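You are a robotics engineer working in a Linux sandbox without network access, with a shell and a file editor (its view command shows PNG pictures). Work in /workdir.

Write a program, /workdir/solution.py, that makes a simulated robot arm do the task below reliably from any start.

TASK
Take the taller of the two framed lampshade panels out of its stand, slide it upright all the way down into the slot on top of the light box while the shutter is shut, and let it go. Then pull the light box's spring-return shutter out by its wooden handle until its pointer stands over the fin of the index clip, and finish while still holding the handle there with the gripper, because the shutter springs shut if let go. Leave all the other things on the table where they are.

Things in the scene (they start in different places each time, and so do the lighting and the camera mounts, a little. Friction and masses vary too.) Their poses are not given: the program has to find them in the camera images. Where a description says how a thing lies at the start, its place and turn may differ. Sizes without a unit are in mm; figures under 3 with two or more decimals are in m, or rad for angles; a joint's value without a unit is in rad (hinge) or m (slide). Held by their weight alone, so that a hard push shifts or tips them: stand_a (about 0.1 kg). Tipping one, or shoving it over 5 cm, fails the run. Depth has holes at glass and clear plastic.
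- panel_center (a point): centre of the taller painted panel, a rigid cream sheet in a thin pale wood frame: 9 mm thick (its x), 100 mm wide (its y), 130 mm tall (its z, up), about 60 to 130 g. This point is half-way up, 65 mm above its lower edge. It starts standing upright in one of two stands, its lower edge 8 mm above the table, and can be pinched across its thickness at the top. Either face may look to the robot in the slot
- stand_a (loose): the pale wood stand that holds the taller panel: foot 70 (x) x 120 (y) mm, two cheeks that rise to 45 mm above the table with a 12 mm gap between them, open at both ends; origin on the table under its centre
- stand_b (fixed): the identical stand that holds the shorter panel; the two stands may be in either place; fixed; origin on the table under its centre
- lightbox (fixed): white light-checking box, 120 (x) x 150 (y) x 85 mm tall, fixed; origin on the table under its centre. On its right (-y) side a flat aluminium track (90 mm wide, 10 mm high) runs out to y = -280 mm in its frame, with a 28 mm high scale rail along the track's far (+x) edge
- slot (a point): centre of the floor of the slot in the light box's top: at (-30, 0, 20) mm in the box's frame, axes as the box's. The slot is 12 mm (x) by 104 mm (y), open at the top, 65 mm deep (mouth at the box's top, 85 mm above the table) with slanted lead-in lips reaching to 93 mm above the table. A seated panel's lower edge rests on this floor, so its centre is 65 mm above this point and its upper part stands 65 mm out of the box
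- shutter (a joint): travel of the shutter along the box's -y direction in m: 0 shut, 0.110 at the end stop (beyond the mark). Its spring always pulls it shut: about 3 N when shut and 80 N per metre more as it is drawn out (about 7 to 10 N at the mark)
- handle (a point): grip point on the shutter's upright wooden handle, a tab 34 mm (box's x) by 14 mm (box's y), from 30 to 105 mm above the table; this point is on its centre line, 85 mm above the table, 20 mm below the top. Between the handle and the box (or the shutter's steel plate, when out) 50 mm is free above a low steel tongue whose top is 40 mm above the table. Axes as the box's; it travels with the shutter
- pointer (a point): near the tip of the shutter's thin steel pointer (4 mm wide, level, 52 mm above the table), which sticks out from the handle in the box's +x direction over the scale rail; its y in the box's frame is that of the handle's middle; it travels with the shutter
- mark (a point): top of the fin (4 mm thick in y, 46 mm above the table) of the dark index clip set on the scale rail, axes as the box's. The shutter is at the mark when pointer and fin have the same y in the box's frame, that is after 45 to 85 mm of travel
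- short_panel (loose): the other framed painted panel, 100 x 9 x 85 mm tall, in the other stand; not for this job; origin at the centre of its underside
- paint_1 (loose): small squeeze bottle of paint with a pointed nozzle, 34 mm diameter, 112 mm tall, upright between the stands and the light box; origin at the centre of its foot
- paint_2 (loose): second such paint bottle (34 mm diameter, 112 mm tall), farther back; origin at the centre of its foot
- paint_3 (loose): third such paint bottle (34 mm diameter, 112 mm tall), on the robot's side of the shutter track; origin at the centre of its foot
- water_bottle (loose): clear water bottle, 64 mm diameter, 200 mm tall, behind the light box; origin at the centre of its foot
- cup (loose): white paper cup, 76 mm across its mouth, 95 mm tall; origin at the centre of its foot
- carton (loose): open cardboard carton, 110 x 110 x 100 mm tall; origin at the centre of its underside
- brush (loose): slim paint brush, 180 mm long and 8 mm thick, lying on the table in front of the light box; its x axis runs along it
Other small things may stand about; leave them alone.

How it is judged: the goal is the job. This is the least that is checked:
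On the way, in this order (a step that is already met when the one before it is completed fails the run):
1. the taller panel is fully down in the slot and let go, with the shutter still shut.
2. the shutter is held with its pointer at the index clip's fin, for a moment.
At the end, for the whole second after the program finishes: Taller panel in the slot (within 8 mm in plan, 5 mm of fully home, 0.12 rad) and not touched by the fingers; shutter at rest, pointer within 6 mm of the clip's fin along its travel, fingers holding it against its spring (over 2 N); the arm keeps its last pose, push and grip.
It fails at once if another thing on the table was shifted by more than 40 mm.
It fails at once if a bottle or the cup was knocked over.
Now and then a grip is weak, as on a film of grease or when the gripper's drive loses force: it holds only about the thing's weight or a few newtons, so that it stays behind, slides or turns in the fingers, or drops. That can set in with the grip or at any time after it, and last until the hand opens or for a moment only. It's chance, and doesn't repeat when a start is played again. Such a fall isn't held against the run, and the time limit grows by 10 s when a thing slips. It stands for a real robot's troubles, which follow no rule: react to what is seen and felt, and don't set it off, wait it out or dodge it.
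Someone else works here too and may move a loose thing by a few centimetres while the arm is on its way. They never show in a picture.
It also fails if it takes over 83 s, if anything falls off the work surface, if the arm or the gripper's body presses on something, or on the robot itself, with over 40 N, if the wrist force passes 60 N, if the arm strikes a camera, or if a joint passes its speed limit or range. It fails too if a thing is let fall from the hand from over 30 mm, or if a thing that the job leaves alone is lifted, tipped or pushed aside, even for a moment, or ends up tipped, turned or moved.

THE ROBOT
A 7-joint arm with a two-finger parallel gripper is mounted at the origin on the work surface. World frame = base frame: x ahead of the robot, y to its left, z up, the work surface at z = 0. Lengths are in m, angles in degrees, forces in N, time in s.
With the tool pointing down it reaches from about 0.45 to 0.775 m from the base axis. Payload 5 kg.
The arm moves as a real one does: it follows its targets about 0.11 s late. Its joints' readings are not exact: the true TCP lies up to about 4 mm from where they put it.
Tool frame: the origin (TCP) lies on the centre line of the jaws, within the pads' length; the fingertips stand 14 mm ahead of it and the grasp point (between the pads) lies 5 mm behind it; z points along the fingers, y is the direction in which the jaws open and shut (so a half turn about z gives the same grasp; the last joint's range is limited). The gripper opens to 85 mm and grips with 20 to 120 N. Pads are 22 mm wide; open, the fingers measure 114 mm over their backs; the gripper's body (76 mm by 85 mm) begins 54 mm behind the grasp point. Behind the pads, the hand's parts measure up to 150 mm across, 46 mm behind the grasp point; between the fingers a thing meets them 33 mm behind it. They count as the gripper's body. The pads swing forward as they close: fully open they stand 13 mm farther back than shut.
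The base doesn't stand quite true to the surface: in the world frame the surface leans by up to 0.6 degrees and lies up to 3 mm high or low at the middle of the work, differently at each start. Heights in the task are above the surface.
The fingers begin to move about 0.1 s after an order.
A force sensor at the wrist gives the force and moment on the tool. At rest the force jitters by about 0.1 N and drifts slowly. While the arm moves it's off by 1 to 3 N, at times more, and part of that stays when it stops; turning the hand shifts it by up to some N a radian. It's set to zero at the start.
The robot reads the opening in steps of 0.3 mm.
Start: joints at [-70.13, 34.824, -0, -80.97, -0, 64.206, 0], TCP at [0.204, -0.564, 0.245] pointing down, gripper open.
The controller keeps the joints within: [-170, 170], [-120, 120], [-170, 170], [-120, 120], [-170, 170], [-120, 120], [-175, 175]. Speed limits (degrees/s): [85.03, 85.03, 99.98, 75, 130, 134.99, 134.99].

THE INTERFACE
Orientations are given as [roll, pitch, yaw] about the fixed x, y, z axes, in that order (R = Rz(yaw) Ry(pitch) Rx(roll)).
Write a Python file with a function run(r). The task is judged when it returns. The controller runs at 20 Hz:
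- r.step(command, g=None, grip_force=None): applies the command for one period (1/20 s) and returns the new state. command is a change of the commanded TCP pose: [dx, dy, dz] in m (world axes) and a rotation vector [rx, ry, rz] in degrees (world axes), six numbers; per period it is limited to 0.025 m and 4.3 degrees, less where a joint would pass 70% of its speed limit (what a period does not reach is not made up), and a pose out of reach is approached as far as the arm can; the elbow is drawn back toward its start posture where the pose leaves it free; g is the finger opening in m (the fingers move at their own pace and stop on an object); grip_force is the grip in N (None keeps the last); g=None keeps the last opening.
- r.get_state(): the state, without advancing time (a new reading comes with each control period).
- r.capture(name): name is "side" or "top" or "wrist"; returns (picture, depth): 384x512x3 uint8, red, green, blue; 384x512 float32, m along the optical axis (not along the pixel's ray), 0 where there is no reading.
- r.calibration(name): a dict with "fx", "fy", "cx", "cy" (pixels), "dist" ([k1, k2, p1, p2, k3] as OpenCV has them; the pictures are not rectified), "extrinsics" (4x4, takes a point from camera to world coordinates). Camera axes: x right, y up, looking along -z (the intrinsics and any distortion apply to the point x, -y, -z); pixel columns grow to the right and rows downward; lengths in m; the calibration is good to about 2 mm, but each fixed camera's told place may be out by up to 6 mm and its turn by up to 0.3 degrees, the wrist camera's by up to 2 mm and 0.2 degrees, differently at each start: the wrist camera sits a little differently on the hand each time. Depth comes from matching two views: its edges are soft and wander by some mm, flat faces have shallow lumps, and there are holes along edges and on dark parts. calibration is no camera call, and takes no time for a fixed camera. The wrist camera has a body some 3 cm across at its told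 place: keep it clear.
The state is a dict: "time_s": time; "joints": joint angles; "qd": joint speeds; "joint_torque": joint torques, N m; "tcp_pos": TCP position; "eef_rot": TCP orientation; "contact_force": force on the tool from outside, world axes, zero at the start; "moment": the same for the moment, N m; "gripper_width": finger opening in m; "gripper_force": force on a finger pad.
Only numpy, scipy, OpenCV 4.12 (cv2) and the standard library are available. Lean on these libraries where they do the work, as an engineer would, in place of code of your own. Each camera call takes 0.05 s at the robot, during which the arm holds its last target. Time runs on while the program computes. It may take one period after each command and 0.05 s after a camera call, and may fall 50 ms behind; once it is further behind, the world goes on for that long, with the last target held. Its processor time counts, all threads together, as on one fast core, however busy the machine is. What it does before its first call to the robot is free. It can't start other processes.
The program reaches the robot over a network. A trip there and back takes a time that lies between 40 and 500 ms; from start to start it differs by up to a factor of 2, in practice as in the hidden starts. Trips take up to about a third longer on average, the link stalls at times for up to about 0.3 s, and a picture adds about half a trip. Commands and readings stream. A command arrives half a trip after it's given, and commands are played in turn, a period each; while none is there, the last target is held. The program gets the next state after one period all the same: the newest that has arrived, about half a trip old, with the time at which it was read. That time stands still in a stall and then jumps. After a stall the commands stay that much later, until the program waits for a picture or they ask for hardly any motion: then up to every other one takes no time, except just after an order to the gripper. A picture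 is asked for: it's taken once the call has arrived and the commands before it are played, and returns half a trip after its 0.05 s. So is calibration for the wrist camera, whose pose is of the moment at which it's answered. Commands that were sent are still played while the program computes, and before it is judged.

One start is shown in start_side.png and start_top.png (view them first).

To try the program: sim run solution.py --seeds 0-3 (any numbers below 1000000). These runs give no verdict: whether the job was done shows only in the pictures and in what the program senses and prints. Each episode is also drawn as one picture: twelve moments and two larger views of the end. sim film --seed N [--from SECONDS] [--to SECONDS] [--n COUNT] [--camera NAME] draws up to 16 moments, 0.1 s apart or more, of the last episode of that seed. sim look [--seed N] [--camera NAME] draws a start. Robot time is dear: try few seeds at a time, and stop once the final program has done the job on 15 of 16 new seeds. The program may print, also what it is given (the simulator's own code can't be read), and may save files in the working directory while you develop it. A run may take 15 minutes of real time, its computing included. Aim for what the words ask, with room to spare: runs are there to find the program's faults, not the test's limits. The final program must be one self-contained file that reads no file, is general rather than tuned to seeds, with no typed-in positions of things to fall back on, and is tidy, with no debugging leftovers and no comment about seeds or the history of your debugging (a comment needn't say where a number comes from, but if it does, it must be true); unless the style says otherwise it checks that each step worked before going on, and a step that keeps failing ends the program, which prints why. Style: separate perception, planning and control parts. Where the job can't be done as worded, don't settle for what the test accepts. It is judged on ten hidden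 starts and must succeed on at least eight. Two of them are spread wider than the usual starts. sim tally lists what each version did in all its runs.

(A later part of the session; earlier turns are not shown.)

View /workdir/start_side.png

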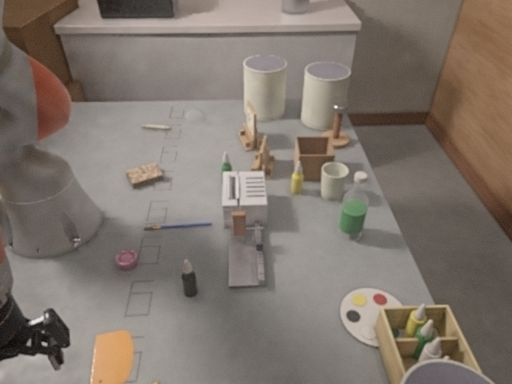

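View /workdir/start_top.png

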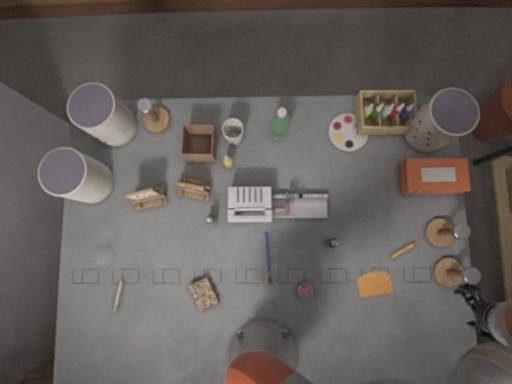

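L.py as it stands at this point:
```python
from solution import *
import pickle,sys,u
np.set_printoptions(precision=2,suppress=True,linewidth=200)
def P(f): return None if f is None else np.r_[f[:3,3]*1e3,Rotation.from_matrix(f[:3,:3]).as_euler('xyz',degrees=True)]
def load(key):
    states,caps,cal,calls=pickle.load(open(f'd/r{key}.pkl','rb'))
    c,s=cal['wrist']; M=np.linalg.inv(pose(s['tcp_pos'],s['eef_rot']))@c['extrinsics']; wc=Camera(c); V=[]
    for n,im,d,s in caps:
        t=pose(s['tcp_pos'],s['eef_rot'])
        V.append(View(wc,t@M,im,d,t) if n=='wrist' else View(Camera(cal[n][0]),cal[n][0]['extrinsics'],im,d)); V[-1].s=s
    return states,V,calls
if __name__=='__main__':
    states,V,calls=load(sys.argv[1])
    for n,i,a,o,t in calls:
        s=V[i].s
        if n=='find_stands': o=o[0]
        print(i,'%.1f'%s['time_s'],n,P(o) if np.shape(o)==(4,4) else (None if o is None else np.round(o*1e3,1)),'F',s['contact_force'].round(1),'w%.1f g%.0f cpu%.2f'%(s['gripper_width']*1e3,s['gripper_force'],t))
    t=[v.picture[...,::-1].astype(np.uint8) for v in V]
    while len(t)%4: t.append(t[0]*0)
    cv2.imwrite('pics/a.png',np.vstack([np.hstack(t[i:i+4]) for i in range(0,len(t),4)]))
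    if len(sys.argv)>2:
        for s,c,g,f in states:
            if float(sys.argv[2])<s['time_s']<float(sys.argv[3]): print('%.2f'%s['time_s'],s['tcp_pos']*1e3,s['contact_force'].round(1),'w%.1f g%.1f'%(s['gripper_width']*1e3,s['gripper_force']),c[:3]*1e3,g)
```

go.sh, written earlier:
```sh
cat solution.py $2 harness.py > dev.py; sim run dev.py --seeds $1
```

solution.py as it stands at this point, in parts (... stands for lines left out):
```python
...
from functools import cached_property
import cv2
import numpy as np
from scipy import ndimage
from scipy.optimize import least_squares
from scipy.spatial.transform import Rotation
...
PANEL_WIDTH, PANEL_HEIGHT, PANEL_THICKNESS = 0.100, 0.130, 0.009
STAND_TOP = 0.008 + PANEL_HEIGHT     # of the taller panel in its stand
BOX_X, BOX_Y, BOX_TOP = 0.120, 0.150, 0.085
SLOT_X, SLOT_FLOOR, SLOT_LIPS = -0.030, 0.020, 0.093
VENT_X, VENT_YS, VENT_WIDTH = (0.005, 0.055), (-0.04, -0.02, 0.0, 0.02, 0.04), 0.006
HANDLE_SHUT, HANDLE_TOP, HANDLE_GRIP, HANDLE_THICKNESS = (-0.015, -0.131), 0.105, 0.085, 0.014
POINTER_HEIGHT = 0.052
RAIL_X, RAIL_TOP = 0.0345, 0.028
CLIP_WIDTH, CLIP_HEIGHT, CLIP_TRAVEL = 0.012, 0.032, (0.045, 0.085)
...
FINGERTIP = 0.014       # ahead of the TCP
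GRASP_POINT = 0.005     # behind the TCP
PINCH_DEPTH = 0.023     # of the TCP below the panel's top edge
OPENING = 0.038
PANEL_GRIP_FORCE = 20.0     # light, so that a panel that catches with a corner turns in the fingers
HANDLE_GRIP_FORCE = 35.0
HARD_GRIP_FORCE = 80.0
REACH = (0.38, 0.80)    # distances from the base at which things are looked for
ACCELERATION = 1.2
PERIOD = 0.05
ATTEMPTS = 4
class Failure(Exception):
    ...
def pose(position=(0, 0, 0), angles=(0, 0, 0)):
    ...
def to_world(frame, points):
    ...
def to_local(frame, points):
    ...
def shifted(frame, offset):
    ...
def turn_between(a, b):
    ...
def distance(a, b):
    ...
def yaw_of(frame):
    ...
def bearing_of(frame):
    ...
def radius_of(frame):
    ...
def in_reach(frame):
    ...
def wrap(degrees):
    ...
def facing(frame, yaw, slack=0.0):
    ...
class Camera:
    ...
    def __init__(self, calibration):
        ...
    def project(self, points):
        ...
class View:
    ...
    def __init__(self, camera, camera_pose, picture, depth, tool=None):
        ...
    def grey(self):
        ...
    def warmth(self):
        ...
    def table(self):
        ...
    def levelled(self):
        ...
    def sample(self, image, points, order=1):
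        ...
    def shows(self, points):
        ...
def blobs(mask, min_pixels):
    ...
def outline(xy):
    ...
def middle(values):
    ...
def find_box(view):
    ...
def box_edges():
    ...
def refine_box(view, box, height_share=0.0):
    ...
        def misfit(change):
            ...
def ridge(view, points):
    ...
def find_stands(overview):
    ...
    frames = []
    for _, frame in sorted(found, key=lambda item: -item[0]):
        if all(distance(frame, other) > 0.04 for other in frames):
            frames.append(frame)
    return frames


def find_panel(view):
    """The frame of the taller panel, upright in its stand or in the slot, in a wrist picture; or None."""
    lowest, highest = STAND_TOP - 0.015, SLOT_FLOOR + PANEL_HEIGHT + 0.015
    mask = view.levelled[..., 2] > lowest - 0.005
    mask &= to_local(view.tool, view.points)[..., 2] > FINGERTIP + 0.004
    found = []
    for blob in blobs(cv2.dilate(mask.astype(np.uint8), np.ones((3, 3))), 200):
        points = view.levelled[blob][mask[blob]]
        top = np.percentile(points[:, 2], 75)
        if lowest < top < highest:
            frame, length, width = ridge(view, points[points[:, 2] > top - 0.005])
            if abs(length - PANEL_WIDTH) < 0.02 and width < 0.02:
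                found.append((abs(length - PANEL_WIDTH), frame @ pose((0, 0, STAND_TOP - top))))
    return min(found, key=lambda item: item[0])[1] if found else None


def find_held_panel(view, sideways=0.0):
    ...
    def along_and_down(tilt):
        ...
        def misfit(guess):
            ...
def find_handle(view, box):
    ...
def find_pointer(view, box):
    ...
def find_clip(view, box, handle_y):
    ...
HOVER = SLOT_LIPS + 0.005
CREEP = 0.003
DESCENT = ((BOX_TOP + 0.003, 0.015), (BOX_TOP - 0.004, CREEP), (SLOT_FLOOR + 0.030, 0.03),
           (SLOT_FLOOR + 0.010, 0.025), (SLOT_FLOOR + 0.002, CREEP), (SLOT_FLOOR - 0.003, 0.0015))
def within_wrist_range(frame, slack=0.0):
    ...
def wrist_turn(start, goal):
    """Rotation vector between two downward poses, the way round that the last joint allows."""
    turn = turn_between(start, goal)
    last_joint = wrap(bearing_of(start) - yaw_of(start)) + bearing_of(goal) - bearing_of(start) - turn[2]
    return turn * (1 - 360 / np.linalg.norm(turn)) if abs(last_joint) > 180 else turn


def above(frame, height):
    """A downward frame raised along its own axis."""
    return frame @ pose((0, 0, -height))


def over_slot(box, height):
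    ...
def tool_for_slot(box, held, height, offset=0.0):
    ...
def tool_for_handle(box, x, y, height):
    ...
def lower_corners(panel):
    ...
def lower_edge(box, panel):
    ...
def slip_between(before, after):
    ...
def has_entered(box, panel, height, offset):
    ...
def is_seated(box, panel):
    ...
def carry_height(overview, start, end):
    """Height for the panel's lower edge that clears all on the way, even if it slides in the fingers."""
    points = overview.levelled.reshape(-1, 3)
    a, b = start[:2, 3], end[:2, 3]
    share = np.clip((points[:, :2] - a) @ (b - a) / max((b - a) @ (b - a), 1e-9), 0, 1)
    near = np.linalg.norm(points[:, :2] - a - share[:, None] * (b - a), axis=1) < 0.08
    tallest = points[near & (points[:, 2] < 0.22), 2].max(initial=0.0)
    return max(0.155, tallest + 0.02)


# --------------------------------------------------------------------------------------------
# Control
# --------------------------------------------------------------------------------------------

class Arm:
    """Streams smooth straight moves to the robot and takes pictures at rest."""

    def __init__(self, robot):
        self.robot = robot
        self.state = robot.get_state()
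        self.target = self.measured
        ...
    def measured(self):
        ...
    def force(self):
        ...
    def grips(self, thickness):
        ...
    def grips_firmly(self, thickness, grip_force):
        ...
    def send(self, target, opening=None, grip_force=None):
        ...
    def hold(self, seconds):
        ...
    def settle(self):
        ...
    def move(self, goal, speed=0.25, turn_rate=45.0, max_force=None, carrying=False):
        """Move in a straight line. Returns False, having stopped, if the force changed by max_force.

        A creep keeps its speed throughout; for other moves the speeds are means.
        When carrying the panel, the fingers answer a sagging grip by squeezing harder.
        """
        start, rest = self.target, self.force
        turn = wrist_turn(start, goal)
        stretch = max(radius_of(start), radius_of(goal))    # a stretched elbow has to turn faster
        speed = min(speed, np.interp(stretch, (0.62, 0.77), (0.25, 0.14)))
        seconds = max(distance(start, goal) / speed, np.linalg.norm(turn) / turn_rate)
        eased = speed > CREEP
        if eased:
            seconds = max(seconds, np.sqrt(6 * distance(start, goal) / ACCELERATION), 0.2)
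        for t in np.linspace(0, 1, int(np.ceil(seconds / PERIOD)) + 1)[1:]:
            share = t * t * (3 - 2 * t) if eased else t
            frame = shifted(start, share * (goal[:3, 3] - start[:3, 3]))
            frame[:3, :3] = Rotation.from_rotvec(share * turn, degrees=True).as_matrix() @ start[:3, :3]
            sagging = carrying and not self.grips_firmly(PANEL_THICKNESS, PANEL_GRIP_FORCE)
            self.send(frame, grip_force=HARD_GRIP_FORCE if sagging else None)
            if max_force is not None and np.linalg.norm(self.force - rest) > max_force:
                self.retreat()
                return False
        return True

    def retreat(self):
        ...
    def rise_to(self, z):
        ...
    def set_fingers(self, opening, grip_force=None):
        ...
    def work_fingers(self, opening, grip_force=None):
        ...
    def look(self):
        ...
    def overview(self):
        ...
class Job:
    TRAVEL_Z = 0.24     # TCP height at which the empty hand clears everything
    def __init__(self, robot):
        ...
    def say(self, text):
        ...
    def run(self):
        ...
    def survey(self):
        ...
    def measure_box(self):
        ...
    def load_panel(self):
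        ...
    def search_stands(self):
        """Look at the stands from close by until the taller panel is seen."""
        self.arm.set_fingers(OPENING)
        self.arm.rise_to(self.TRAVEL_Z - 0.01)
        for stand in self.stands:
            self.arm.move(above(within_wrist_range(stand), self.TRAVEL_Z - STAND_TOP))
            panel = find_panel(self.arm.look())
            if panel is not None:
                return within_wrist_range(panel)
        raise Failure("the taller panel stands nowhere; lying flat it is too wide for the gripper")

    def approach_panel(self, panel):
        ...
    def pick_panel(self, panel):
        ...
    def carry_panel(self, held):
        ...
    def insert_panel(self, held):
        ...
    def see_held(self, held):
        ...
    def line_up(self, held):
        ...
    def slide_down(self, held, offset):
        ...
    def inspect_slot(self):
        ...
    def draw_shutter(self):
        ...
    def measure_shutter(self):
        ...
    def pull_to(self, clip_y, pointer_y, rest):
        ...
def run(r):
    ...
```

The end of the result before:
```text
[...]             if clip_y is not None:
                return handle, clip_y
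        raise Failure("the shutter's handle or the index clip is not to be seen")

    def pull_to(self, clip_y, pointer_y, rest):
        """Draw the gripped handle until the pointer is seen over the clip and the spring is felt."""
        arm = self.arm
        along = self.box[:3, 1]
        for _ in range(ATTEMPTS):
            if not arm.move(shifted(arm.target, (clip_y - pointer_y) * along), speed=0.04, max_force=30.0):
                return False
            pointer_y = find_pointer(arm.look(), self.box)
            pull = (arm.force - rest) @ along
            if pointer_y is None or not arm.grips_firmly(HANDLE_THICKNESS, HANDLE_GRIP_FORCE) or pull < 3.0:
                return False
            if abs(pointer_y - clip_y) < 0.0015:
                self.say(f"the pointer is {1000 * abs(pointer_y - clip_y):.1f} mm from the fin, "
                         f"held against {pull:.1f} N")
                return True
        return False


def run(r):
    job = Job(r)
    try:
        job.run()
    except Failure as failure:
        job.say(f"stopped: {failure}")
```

```bash
cd /workdir; python3 - <<'E'
from L import *
import glob,os
for fn in sorted(glob.glob('d/r*.pkl'),key=os.path.getmtime)[-8:]:
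    k=fn[3:-4]; st,V,calls=load(k)
    J=np.abs([s['joints'][3] for s,*_ in st]); s=st[J.argmax()][0]; print(k,J.max().round(),s['time_s'],s['tcp_pos'],s['eef_rot'],'early',J[:60].max().round())
E
```

```text
0.36806 112.0 30.7 [ 0.5  -0.11  0.14] [179.6  -10.65  -7.08] early 110.0
0.38199 102.0 1.975 [ 0.4  -0.28  0.25] [-179.88   -0.19  -77.76] early 102.0
0.35865 113.0 2.0583 [ 0.38 -0.18  0.24] [-179.92   -0.18  -94.95] early 113.0
0.39792 108.0 12.55 [0.41 0.25 0.12] [179.71  -0.09 -97.74] early 98.0
0.36170 112.0 2.175 [ 0.39 -0.18  0.24] [179.98   0.34 -87.48] early 112.0
0.39180 115.0 2.0417 [ 0.38 -0.15  0.24] [179.98   0.42 -86.63] early 115.0
0.36692 113.0 2.1167 [ 0.39 -0.18  0.24] [-179.68    0.15  -87.59] early 113.0
0.36926 102.0 1.8417 [ 0.41 -0.28  0.24] [179.97  -0.22 -81.87] early 102.0
```

```bash
cd /workdir; python3 - <<'E'
s=open('solution.py').read()
def rep(a,b):
    global s
    assert s.count(a)==1,(a,s.count(a)); s=s.replace(a,b)
rep('''def above(''','''def waypoint(start, goal, turn, share):
    """A pose on the straight way between two poses, bent outward where that would fold the elbow too far."""
    frame = shifted(start, share * (goal[:3, 3] - start[:3, 3]))
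    frame[:3, :3] = Rotation.from_rotvec(share * turn, degrees=True).as_matrix() @ start[:3, :3]
    frame[:2, 3] *= max(1.0, min(radius_of(start), radius_of(goal), 0.45) / radius_of(frame))
    return frame


def above(''')
rep('''            frame = shifted(start, share * (goal[:3, 3] - start[:3, 3]))
            frame[:3, :3] = Rotation.from_rotvec(share * turn, degrees=True).as_matrix() @ start[:3, :3]
            sagging''','''            sagging''')
rep("self.send(frame, grip_force=","self.send(waypoint(start, goal, turn, share), grip_force=")
rep('"""Move in a straight line. Returns','"""Move to a pose. Returns')
rep("Streams smooth straight moves","Streams smooth moves")
open('solution.py','w').write(s)
E
sim run solution.py --seeds 100-107 | grep -v -e printed
```

```text
seed 100: ran (37.19 s, 0.06 s of it while the program computed)
  peaks (forces smoothed over 0.04 s; joint_speed as a share of its limit): {'wrist_N': 12.32, 'joint_speed': 0.56}
    [ 28.2 s] the panel is seated and let go
    [ 35.6 s] the pointer is 0.1 mm from the fin, held against 7.9 N
seed 101: ran (37.49 s, 0.06 s of it while the program computed)
  peaks (forces smoothed over 0.04 s; joint_speed as a share of its limit): {'wrist_N': 14.43, 'joint_speed': 0.55}
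    [ 28.4 s] the panel is seated and let go
    [ 35.9 s] the pointer is 0.8 mm from the fin, held against 6.8 N
seed 102: ran (37.73 s, 0.05 s of it while the program computed)
  peaks (forces smoothed over 0.04 s; joint_speed as a share of its limit): {'wrist_N': 14.71, 'joint_speed': 0.53}
    [ 28.6 s] the panel is seated and let go
    [ 36.2 s] the pointer is 0.1 mm from the fin, held against 8.1 N
seed 103: ran (36.17 s, 0.06 s of it while the program computed)
  peaks (forces smoothed over 0.04 s; joint_speed as a share of its limit): {'wrist_N': 15.2, 'joint_speed': 0.58}
    [ 26.7 s] the panel is seated and let go
    [ 34.6 s] the pointer is 1.0 mm from the fin, held against 9.5 N
seed 104: ran (37.43 s)
  peaks (forces smoothed over 0.04 s; joint_speed as a share of its limit): {'wrist_N': 11.42, 'joint_speed': 0.5}
    [ 28.5 s] the panel is seated and let go
    [ 35.9 s] the pointer is 0.6 mm from the fin, held against 7.5 N
seed 105: ran (46.78 s)
  peaks (forces smoothed over 0.04 s; joint_speed as a share of its limit): {'wrist_N': 17.71, 'joint_speed': 0.55}
    [ 13.2 s] the panel did not come with the hand: gripping again
    [ 36.3 s] the panel is seated and let go
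    [ 45.4 s] the pointer is 0.1 mm from the fin, held against 9.2 N
seed 106: ran (36.35 s, 0.05 s of it while the program computed)
  peaks (forces smoothed over 0.04 s; joint_speed as a share of its limit): {'wrist_N': 11.09, 'joint_speed': 0.56}
    [ 26.7 s] the panel is seated and let go
    [ 34.8 s] the pointer is 0.2 mm from the fin, held against 9.4 N
seed 107: ran (37.58 s)
  peaks (forces smoothed over 0.04 s; joint_speed as a share of its limit): {'wrist_N': 15.19, 'joint_speed': 0.57}
    [ 27.9 s] the panel is seated and let go
    [ 36.0 s] the pointer is 0.1 mm from the fin, held against 9.6 N
seed 100 drawn, picture: /workdir/pics/film_46_100.png
seed 101 drawn, picture: /workdir/pics/film_46_101.png
seed 102 drawn, picture: /workdir/pics/film_46_102.png
seed 103 drawn, picture: /workdir/pics/film_46_103.png
seed 104 drawn, picture: /workdir/pics/film_46_104.png
seed 105 drawn, picture: /workdir/pics/film_46_105.png
seed 106 drawn, picture: /workdir/pics/film_46_106.png
seed 107 drawn, picture: /workdir/pics/film_46_107.png
8 run
```

```bash
cd /workdir; sim run solution.py --seeds 108-115 | grep -v -e printed -e drawn; python3 - <<'E'
import cv2,glob,numpy as np
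fs=[sorted(glob.glob(f'pics/film_*_{s}.png'))[-1] for s in range(100,116)]
T=[]
for f in fs:
    im=cv2.imread(f); t=np.hstack([im[675:1125:,0:450][100:400],im[675:1125,700:1150][80:380]]); T.append(cv2.resize(t,None,fx=.75,fy=.75,interpolation=cv2.INTER_AREA))
T+= [T[0]*0]*2
cv2.imwrite('pics/a.png',np.vstack([np.hstack(T[i:i+3]) for i in range(0,18,3)]))
E
```

View /workdir/pics/a.png

```text
seed 108: ran (37.7 s, 0.05 s of it while the program computed)
  peaks (forces smoothed over 0.04 s; joint_speed as a share of its limit): {'wrist_N': 11.39, 'joint_speed': 0.56}
    [ 28.2 s] the panel is seated and let go
    [ 36.2 s] the pointer is 0.6 mm from the fin, held against 9.5 N
seed 109: ran (38.48 s, 0.05 s of it while the program computed)
  peaks (forces smoothed over 0.04 s; joint_speed as a share of its limit): {'wrist_N': 10.69, 'joint_speed': 0.55}
    [ 28.0 s] the panel is seated and let go
    [ 37.1 s] the pointer is 0.0 mm from the fin, held against 9.1 N
seed 110: ran (34.99 s, 0.06 s of it while the program computed)
  peaks (forces smoothed over 0.04 s; joint_speed as a share of its limit): {'wrist_N': 10.01, 'joint_speed': 0.58}
    [ 26.0 s] the panel is seated and let go
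    [ 33.5 s] the pointer is 0.2 mm from the fin, held against 6.8 N
seed 111: ran (35.81 s)
  peaks (forces smoothed over 0.04 s; joint_speed as a share of its limit): {'wrist_N': 14.03, 'joint_speed': 0.57}
    [ 26.4 s] the panel is seated and let go
    [ 34.3 s] the pointer is 0.2 mm from the fin, held against 9.4 N
seed 112: ran (35.79 s, 0.05 s of it while the program computed)
  peaks (forces smoothed over 0.04 s; joint_speed as a share of its limit): {'wrist_N': 11.77, 'joint_speed': 0.55}
    [ 26.2 s] the panel is seated and let go
    [ 34.5 s] the pointer is 0.5 mm from the fin, held against 8.0 N
seed 113: ran (34.84 s, 0.05 s of it while the program computed)
  peaks (forces smoothed over 0.04 s; joint_speed as a share of its limit): {'wrist_N': 10.02, 'joint_speed': 0.58}
    [ 26.1 s] the panel is seated and let go
    [ 33.3 s] the pointer is 0.0 mm from the fin, held against 6.6 N
seed 114: ran (37.49 s, 0.06 s of it while the program computed)
  peaks (forces smoothed over 0.04 s; joint_speed as a share of its limit): {'wrist_N': 9.76, 'joint_speed': 0.65}
    [ 28.3 s] the panel is seated and let go
    [ 35.9 s] the pointer is 0.1 mm from the fin, held against 7.7 N
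seed 115: ran (36.71 s, 0.06 s of it while the program computed)
  peaks (forces smoothed over 0.04 s; joint_speed as a share of its limit): {'wrist_N': 10.35, 'joint_speed': 0.56}
    [ 27.2 s] the panel is seated and let go
    [ 35.2 s] the pointer is 0.4 mm from the fin, held against 9.5 N
8 run
```

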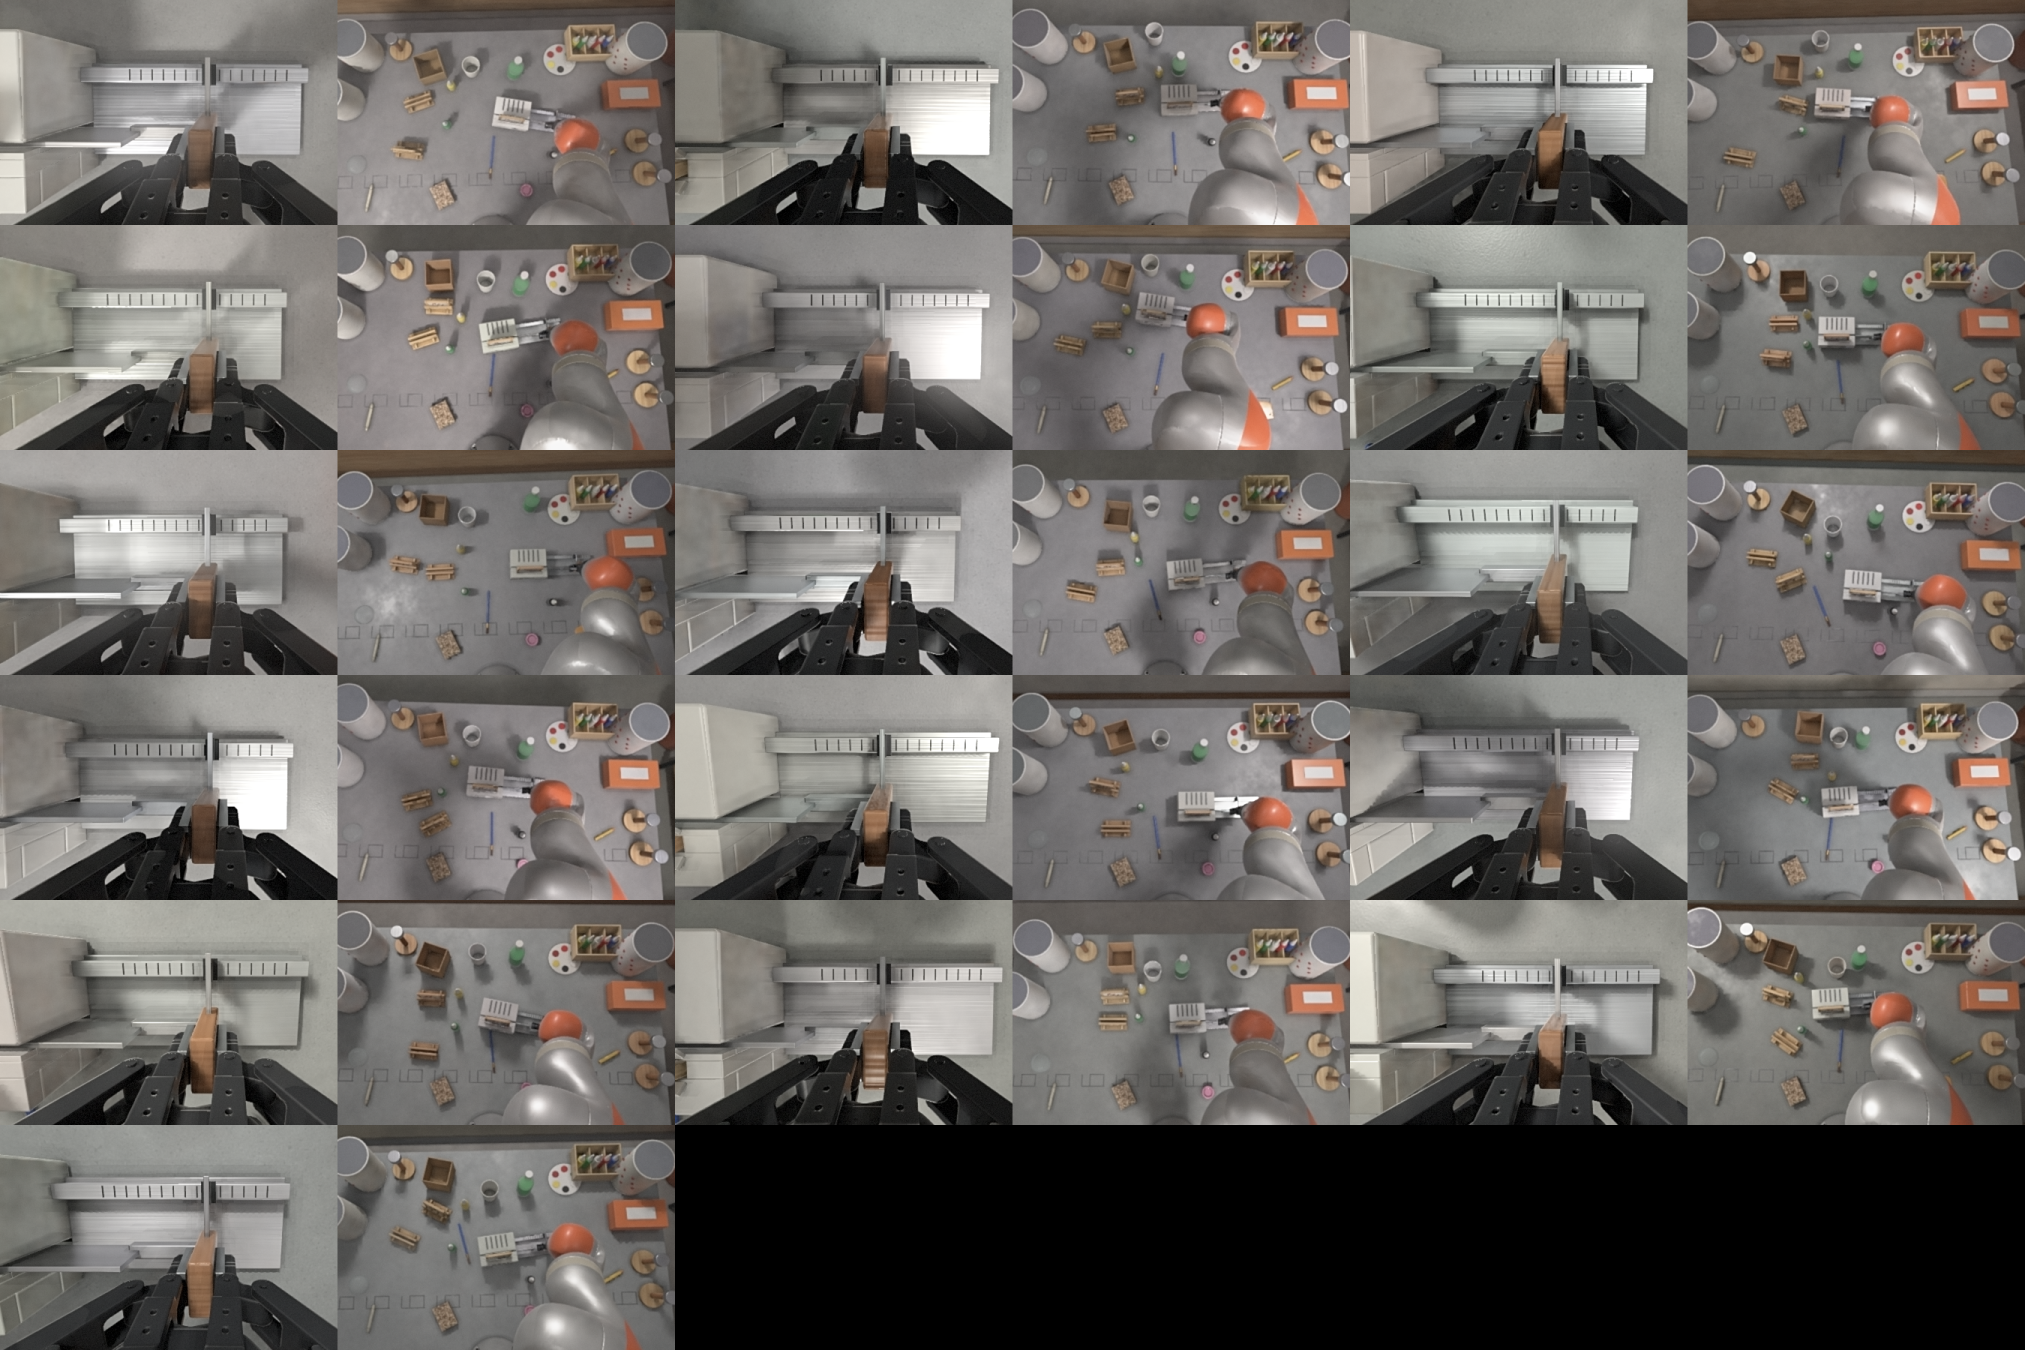

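```bash
cd /workdir; python3 - <<'E'
import re,ast
s=open('solution.py').read()
names={n.name for n in ast.walk(ast.parse(s)) if isinstance(n,(ast.FunctionDef,ast.ClassDef))}|set(re.findall(r'\b[A-Z][A-Z_]{2,}\b',s))
print('unused',[n for n in names if len(re.findall(r'\b'+n+r'\b',s))<2]); print(max(map(len,s.splitlines())),len(s.splitlines()))
E
grep -n -i -E "seed|open\(|debug|pickle" solution.py; sim tally; mkdir -p dev && mv cap.py ex.py ex2.py u.py v.py t.py L.py inj.py harness.py dev.py go.sh d dev/; ls
```

```text
unused ['MORPH_CLOSE', 'MORPH_OPEN']
109 853
version 1, cap.py: 1 runs, on seeds 0; peak wrist force 0 N, highest fall 0 mm, largest shift of a thing to be left alone 0 mm
version 2, ex.py: 1 runs, on seeds 0; peak wrist force 4 N, highest fall 0 mm, largest shift of a thing to be left alone 0 mm
version 3, ex2.py: 1 runs, on seeds 0; peak wrist force 31 N, highest fall 0 mm, largest shift of a thing to be left alone 0 mm
version 4, dev.py: 3 runs, on seeds 1-3; peak wrist force 13 N, highest fall 0 mm, largest shift of a thing to be left alone 0 mm
version 5, cap.py: 12 runs, on seeds 3-14; peak wrist force 0 N, highest fall 0 mm, largest shift of a thing to be left alone 0 mm
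version 6, dev.py: 6 runs, on seeds 3-8; peak wrist force 16 N, highest fall 0 mm, largest shift of a thing to be left alone 0 mm
version 7, dev.py: 2 runs, on seeds 9-10; peak wrist force 4 N, highest fall 0 mm, largest shift of a thing to be left alone 1 mm
version 8, dev.py: 2 runs, on seeds 9-10; peak wrist force 62 N, highest fall 0 mm, largest shift of a thing to be left alone 2 mm
version 9, dev.py: 2 runs, on seeds 9-10; peak wrist force 48 N, highest fall 1 mm, largest shift of a thing to be left alone 3 mm
version 10, dev.py: 8 runs, on seeds 11-18; peak wrist force 19 N, highest fall 0 mm, largest shift of a thing to be left alone 5 mm
version 11, solution.py as it stands: 16 runs, on seeds 100-115; peak wrist force 18 N, highest fall 0 mm, largest shift of a thing to be left alone 4 mm
dev
pics
solution.py
start_side.png
start_top.png
```

```bash
cd /workdir/dev; mkdir -p pics; PYTHONDONTWRITEBYTECODE=1 PYTHONPATH=.. python3 - <<'E'
from L import *
T=[]
for k,a,b in(('0.39792',3,5),('0.39792',3,6),('0.37510',3,5),('0.36926',3,5),('0.38199',3,4),('0.35865',3,4)):
    st,V,calls=load(k); p=[c for c in calls if c[0]=='find_panel'][1][3]
    g=np.dstack(np.meshgrid(np.arange(-.08,.08,.0005),np.arange(-.06,.06,.0005),[.138-.008],indexing='ij'))
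    O=[np.nan_to_num(V[i].sample(V[i].warmth,to_world(p,g))) for i in(a,b)]
    def edges(o):
        r=o[215:265].mean(0); w=np.nonzero(r>(r.max()+r.min())/2)[0]; c=np.r_[o[160:,60:85].T,o[160:,155:180].T].mean(0); e=np.nonzero(c>(c.max()+c.min())/2)[0]
        return np.array([w[0],w[-1],e[-1]])*.5
    print(k,a,b,'stand foot edges moved mm',edges(O[1])-edges(O[0]))
    T.append(np.dstack([O[0],O[1],O[1]]))
cv2.imwrite('../pics/a.png',np.clip(np.hstack(T)*700,0,255).astype(np.uint8))
E
```

View /workdir/pics/a.png

```text
Traceback (most recent call last):
  File "<stdin>", line 1, in <module>
  File "/workdir/dev/L.py", line 1, in <module>
    from solution import *
  File "/workdir/solution.py", line 10, in <module>
    import cv2
ModuleNotFoundError: No module named 'cv2'
```

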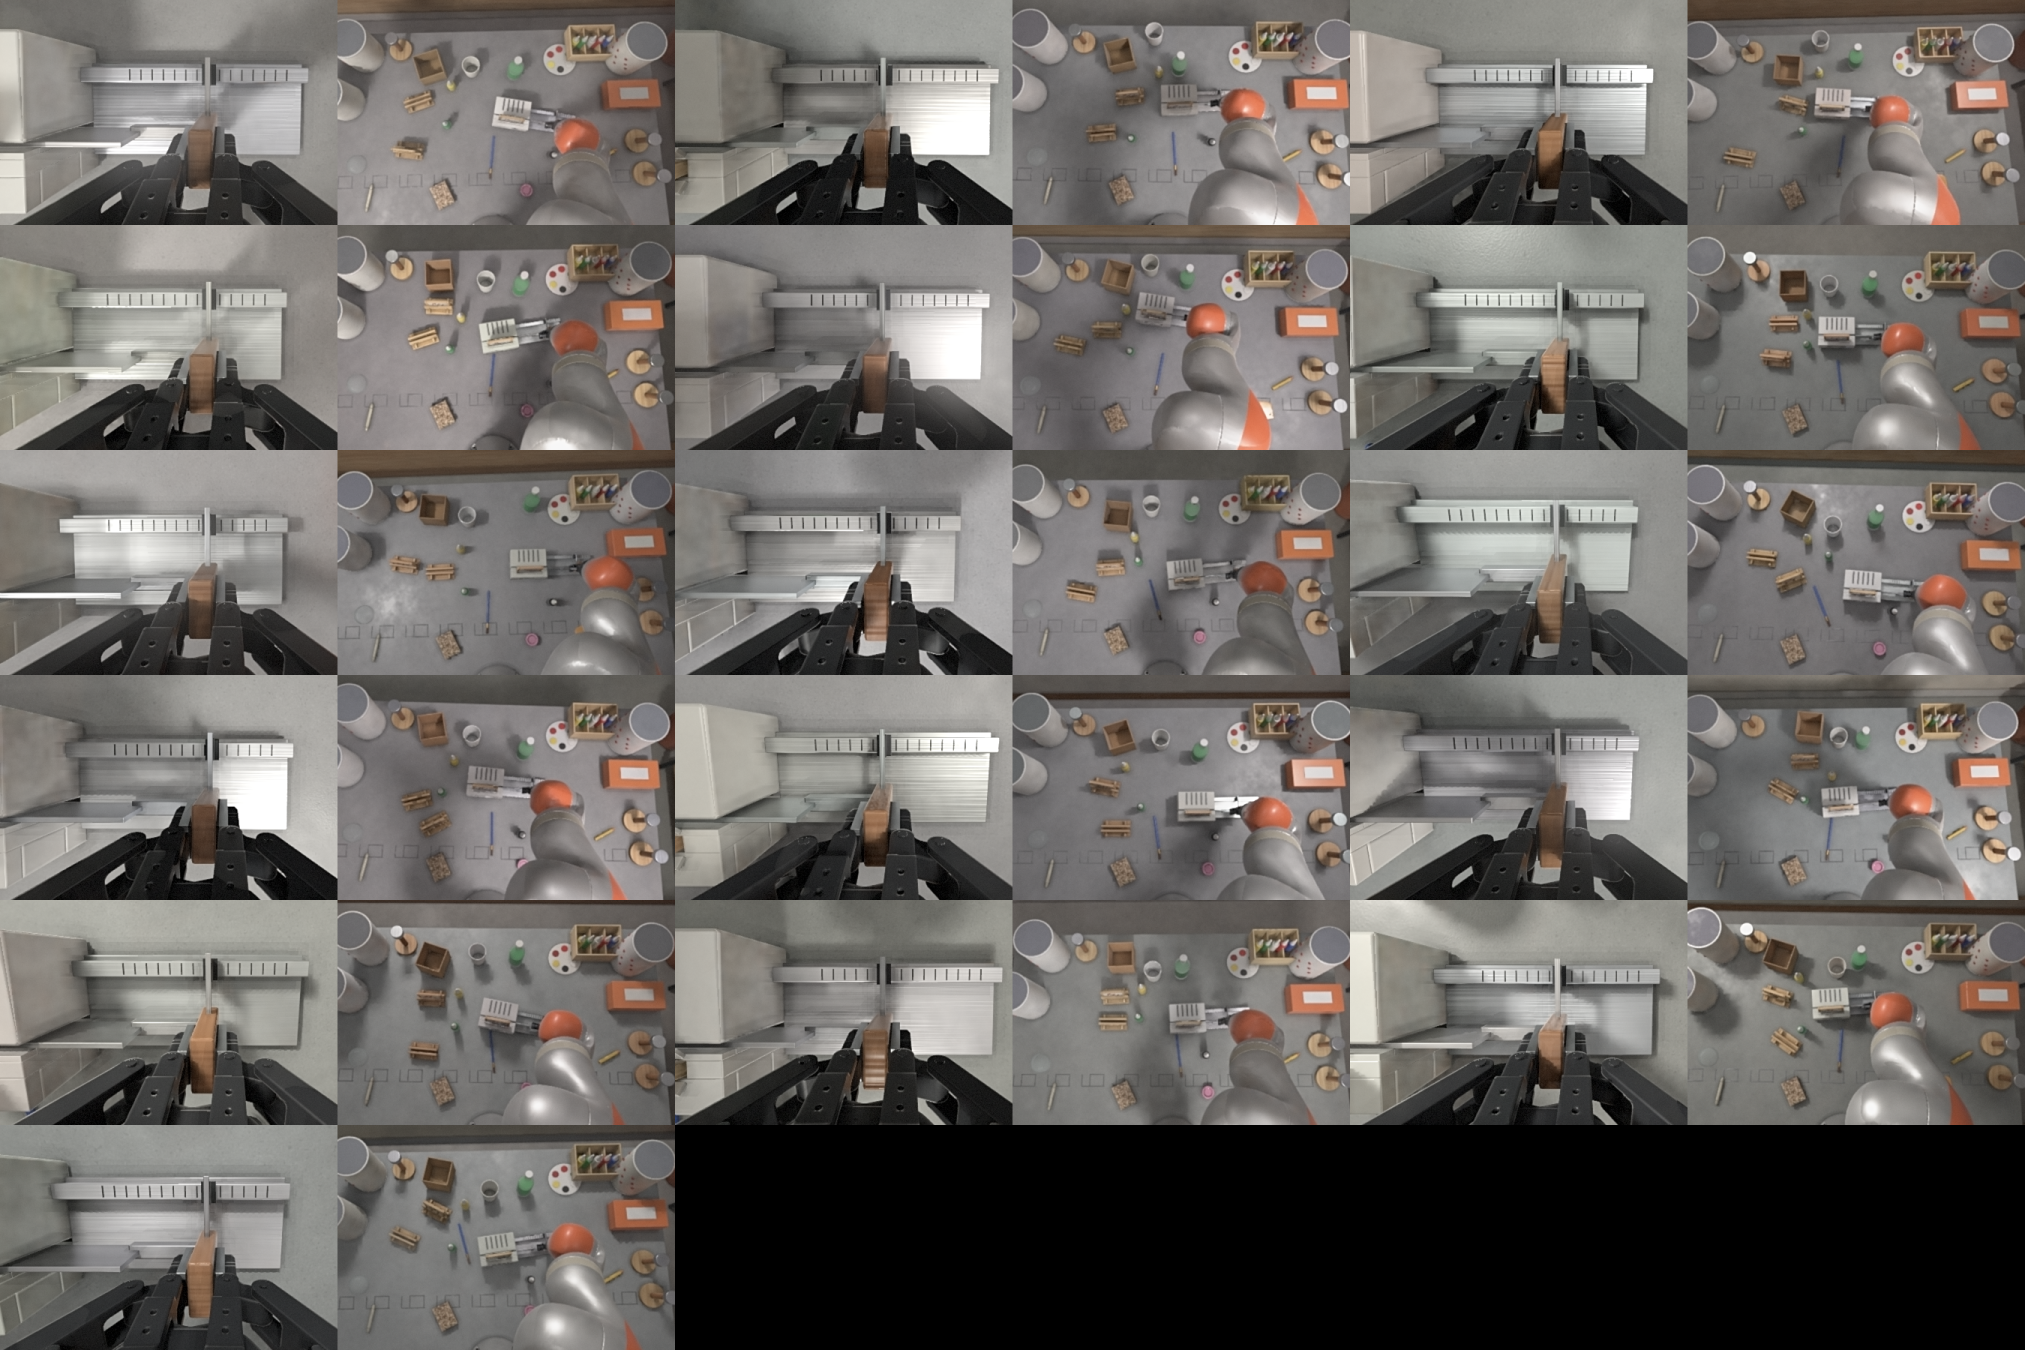

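```bash
cd /workdir/dev; python3 - <<'E'
import sys; sys.path.append('..')
from L import *
T=[]
for k,a,b in(('0.39792',3,5),('0.39792',3,6),('0.37510',3,5),('0.36926',3,5),('0.38199',3,4),('0.35865',3,4)):
    st,V,calls=load(k); p=[c for c in calls if c[0]=='find_panel'][1][3]
    g=np.dstack(np.meshgrid(np.arange(-.08,.08,.0005),np.arange(-.06,.06,.0005),[.138-.008],indexing='ij'))
    O=[np.nan_to_num(V[i].sample(V[i].warmth,to_world(p,g))) for i in(a,b)]
    def edges(o):
        r=o[215:265].mean(0); w=np.nonzero(r>(r.max()+r.min())/2)[0]; c=np.r_[o[160:,60:85].T,o[160:,155:180].T].mean(0); e=np.nonzero(c>(c.max()+c.min())/2)[0]
        return np.array([w[0],w[-1],e[-1]])*.5
    print(k,a,b,'stand foot edges moved mm',edges(O[1])-edges(O[0]))
    T.append(np.dstack([O[0],O[1],O[1]]))
cv2.imwrite('../pics/a.png',np.clip(np.hstack(T)*700,0,255).astype(np.uint8))
E
```

View /workdir/pics/a.png

```text
0.39792 3 5 stand foot edges moved mm [-2. -2.  0.]
0.39792 3 6 stand foot edges moved mm [ -4.   -4.5 -10.5]
0.37510 3 5 stand foot edges moved mm [-1.5 -2.   0.5]
0.36926 3 5 stand foot edges moved mm [0. 0. 0.]
0.38199 3 4 stand foot edges moved mm [-0.5  0.  -1. ]
0.35865 3 4 stand foot edges moved mm [-2.  -1.5  1.5]
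```

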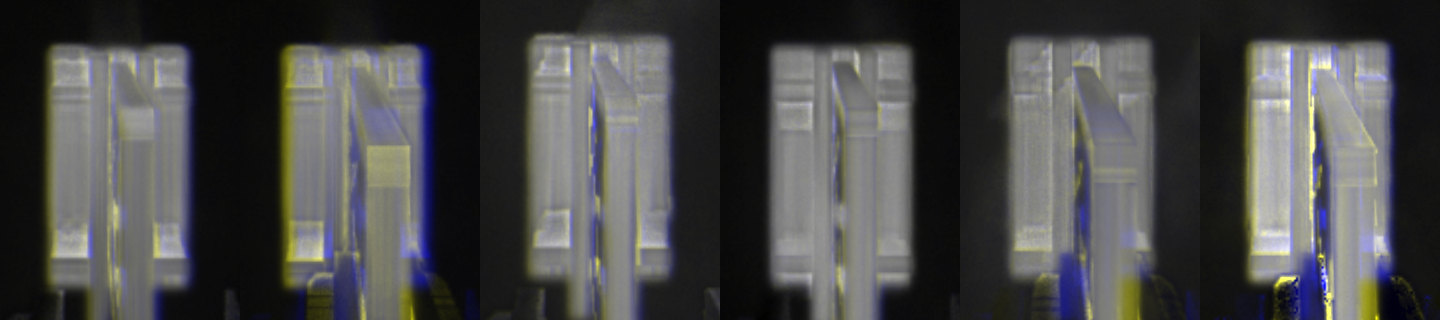

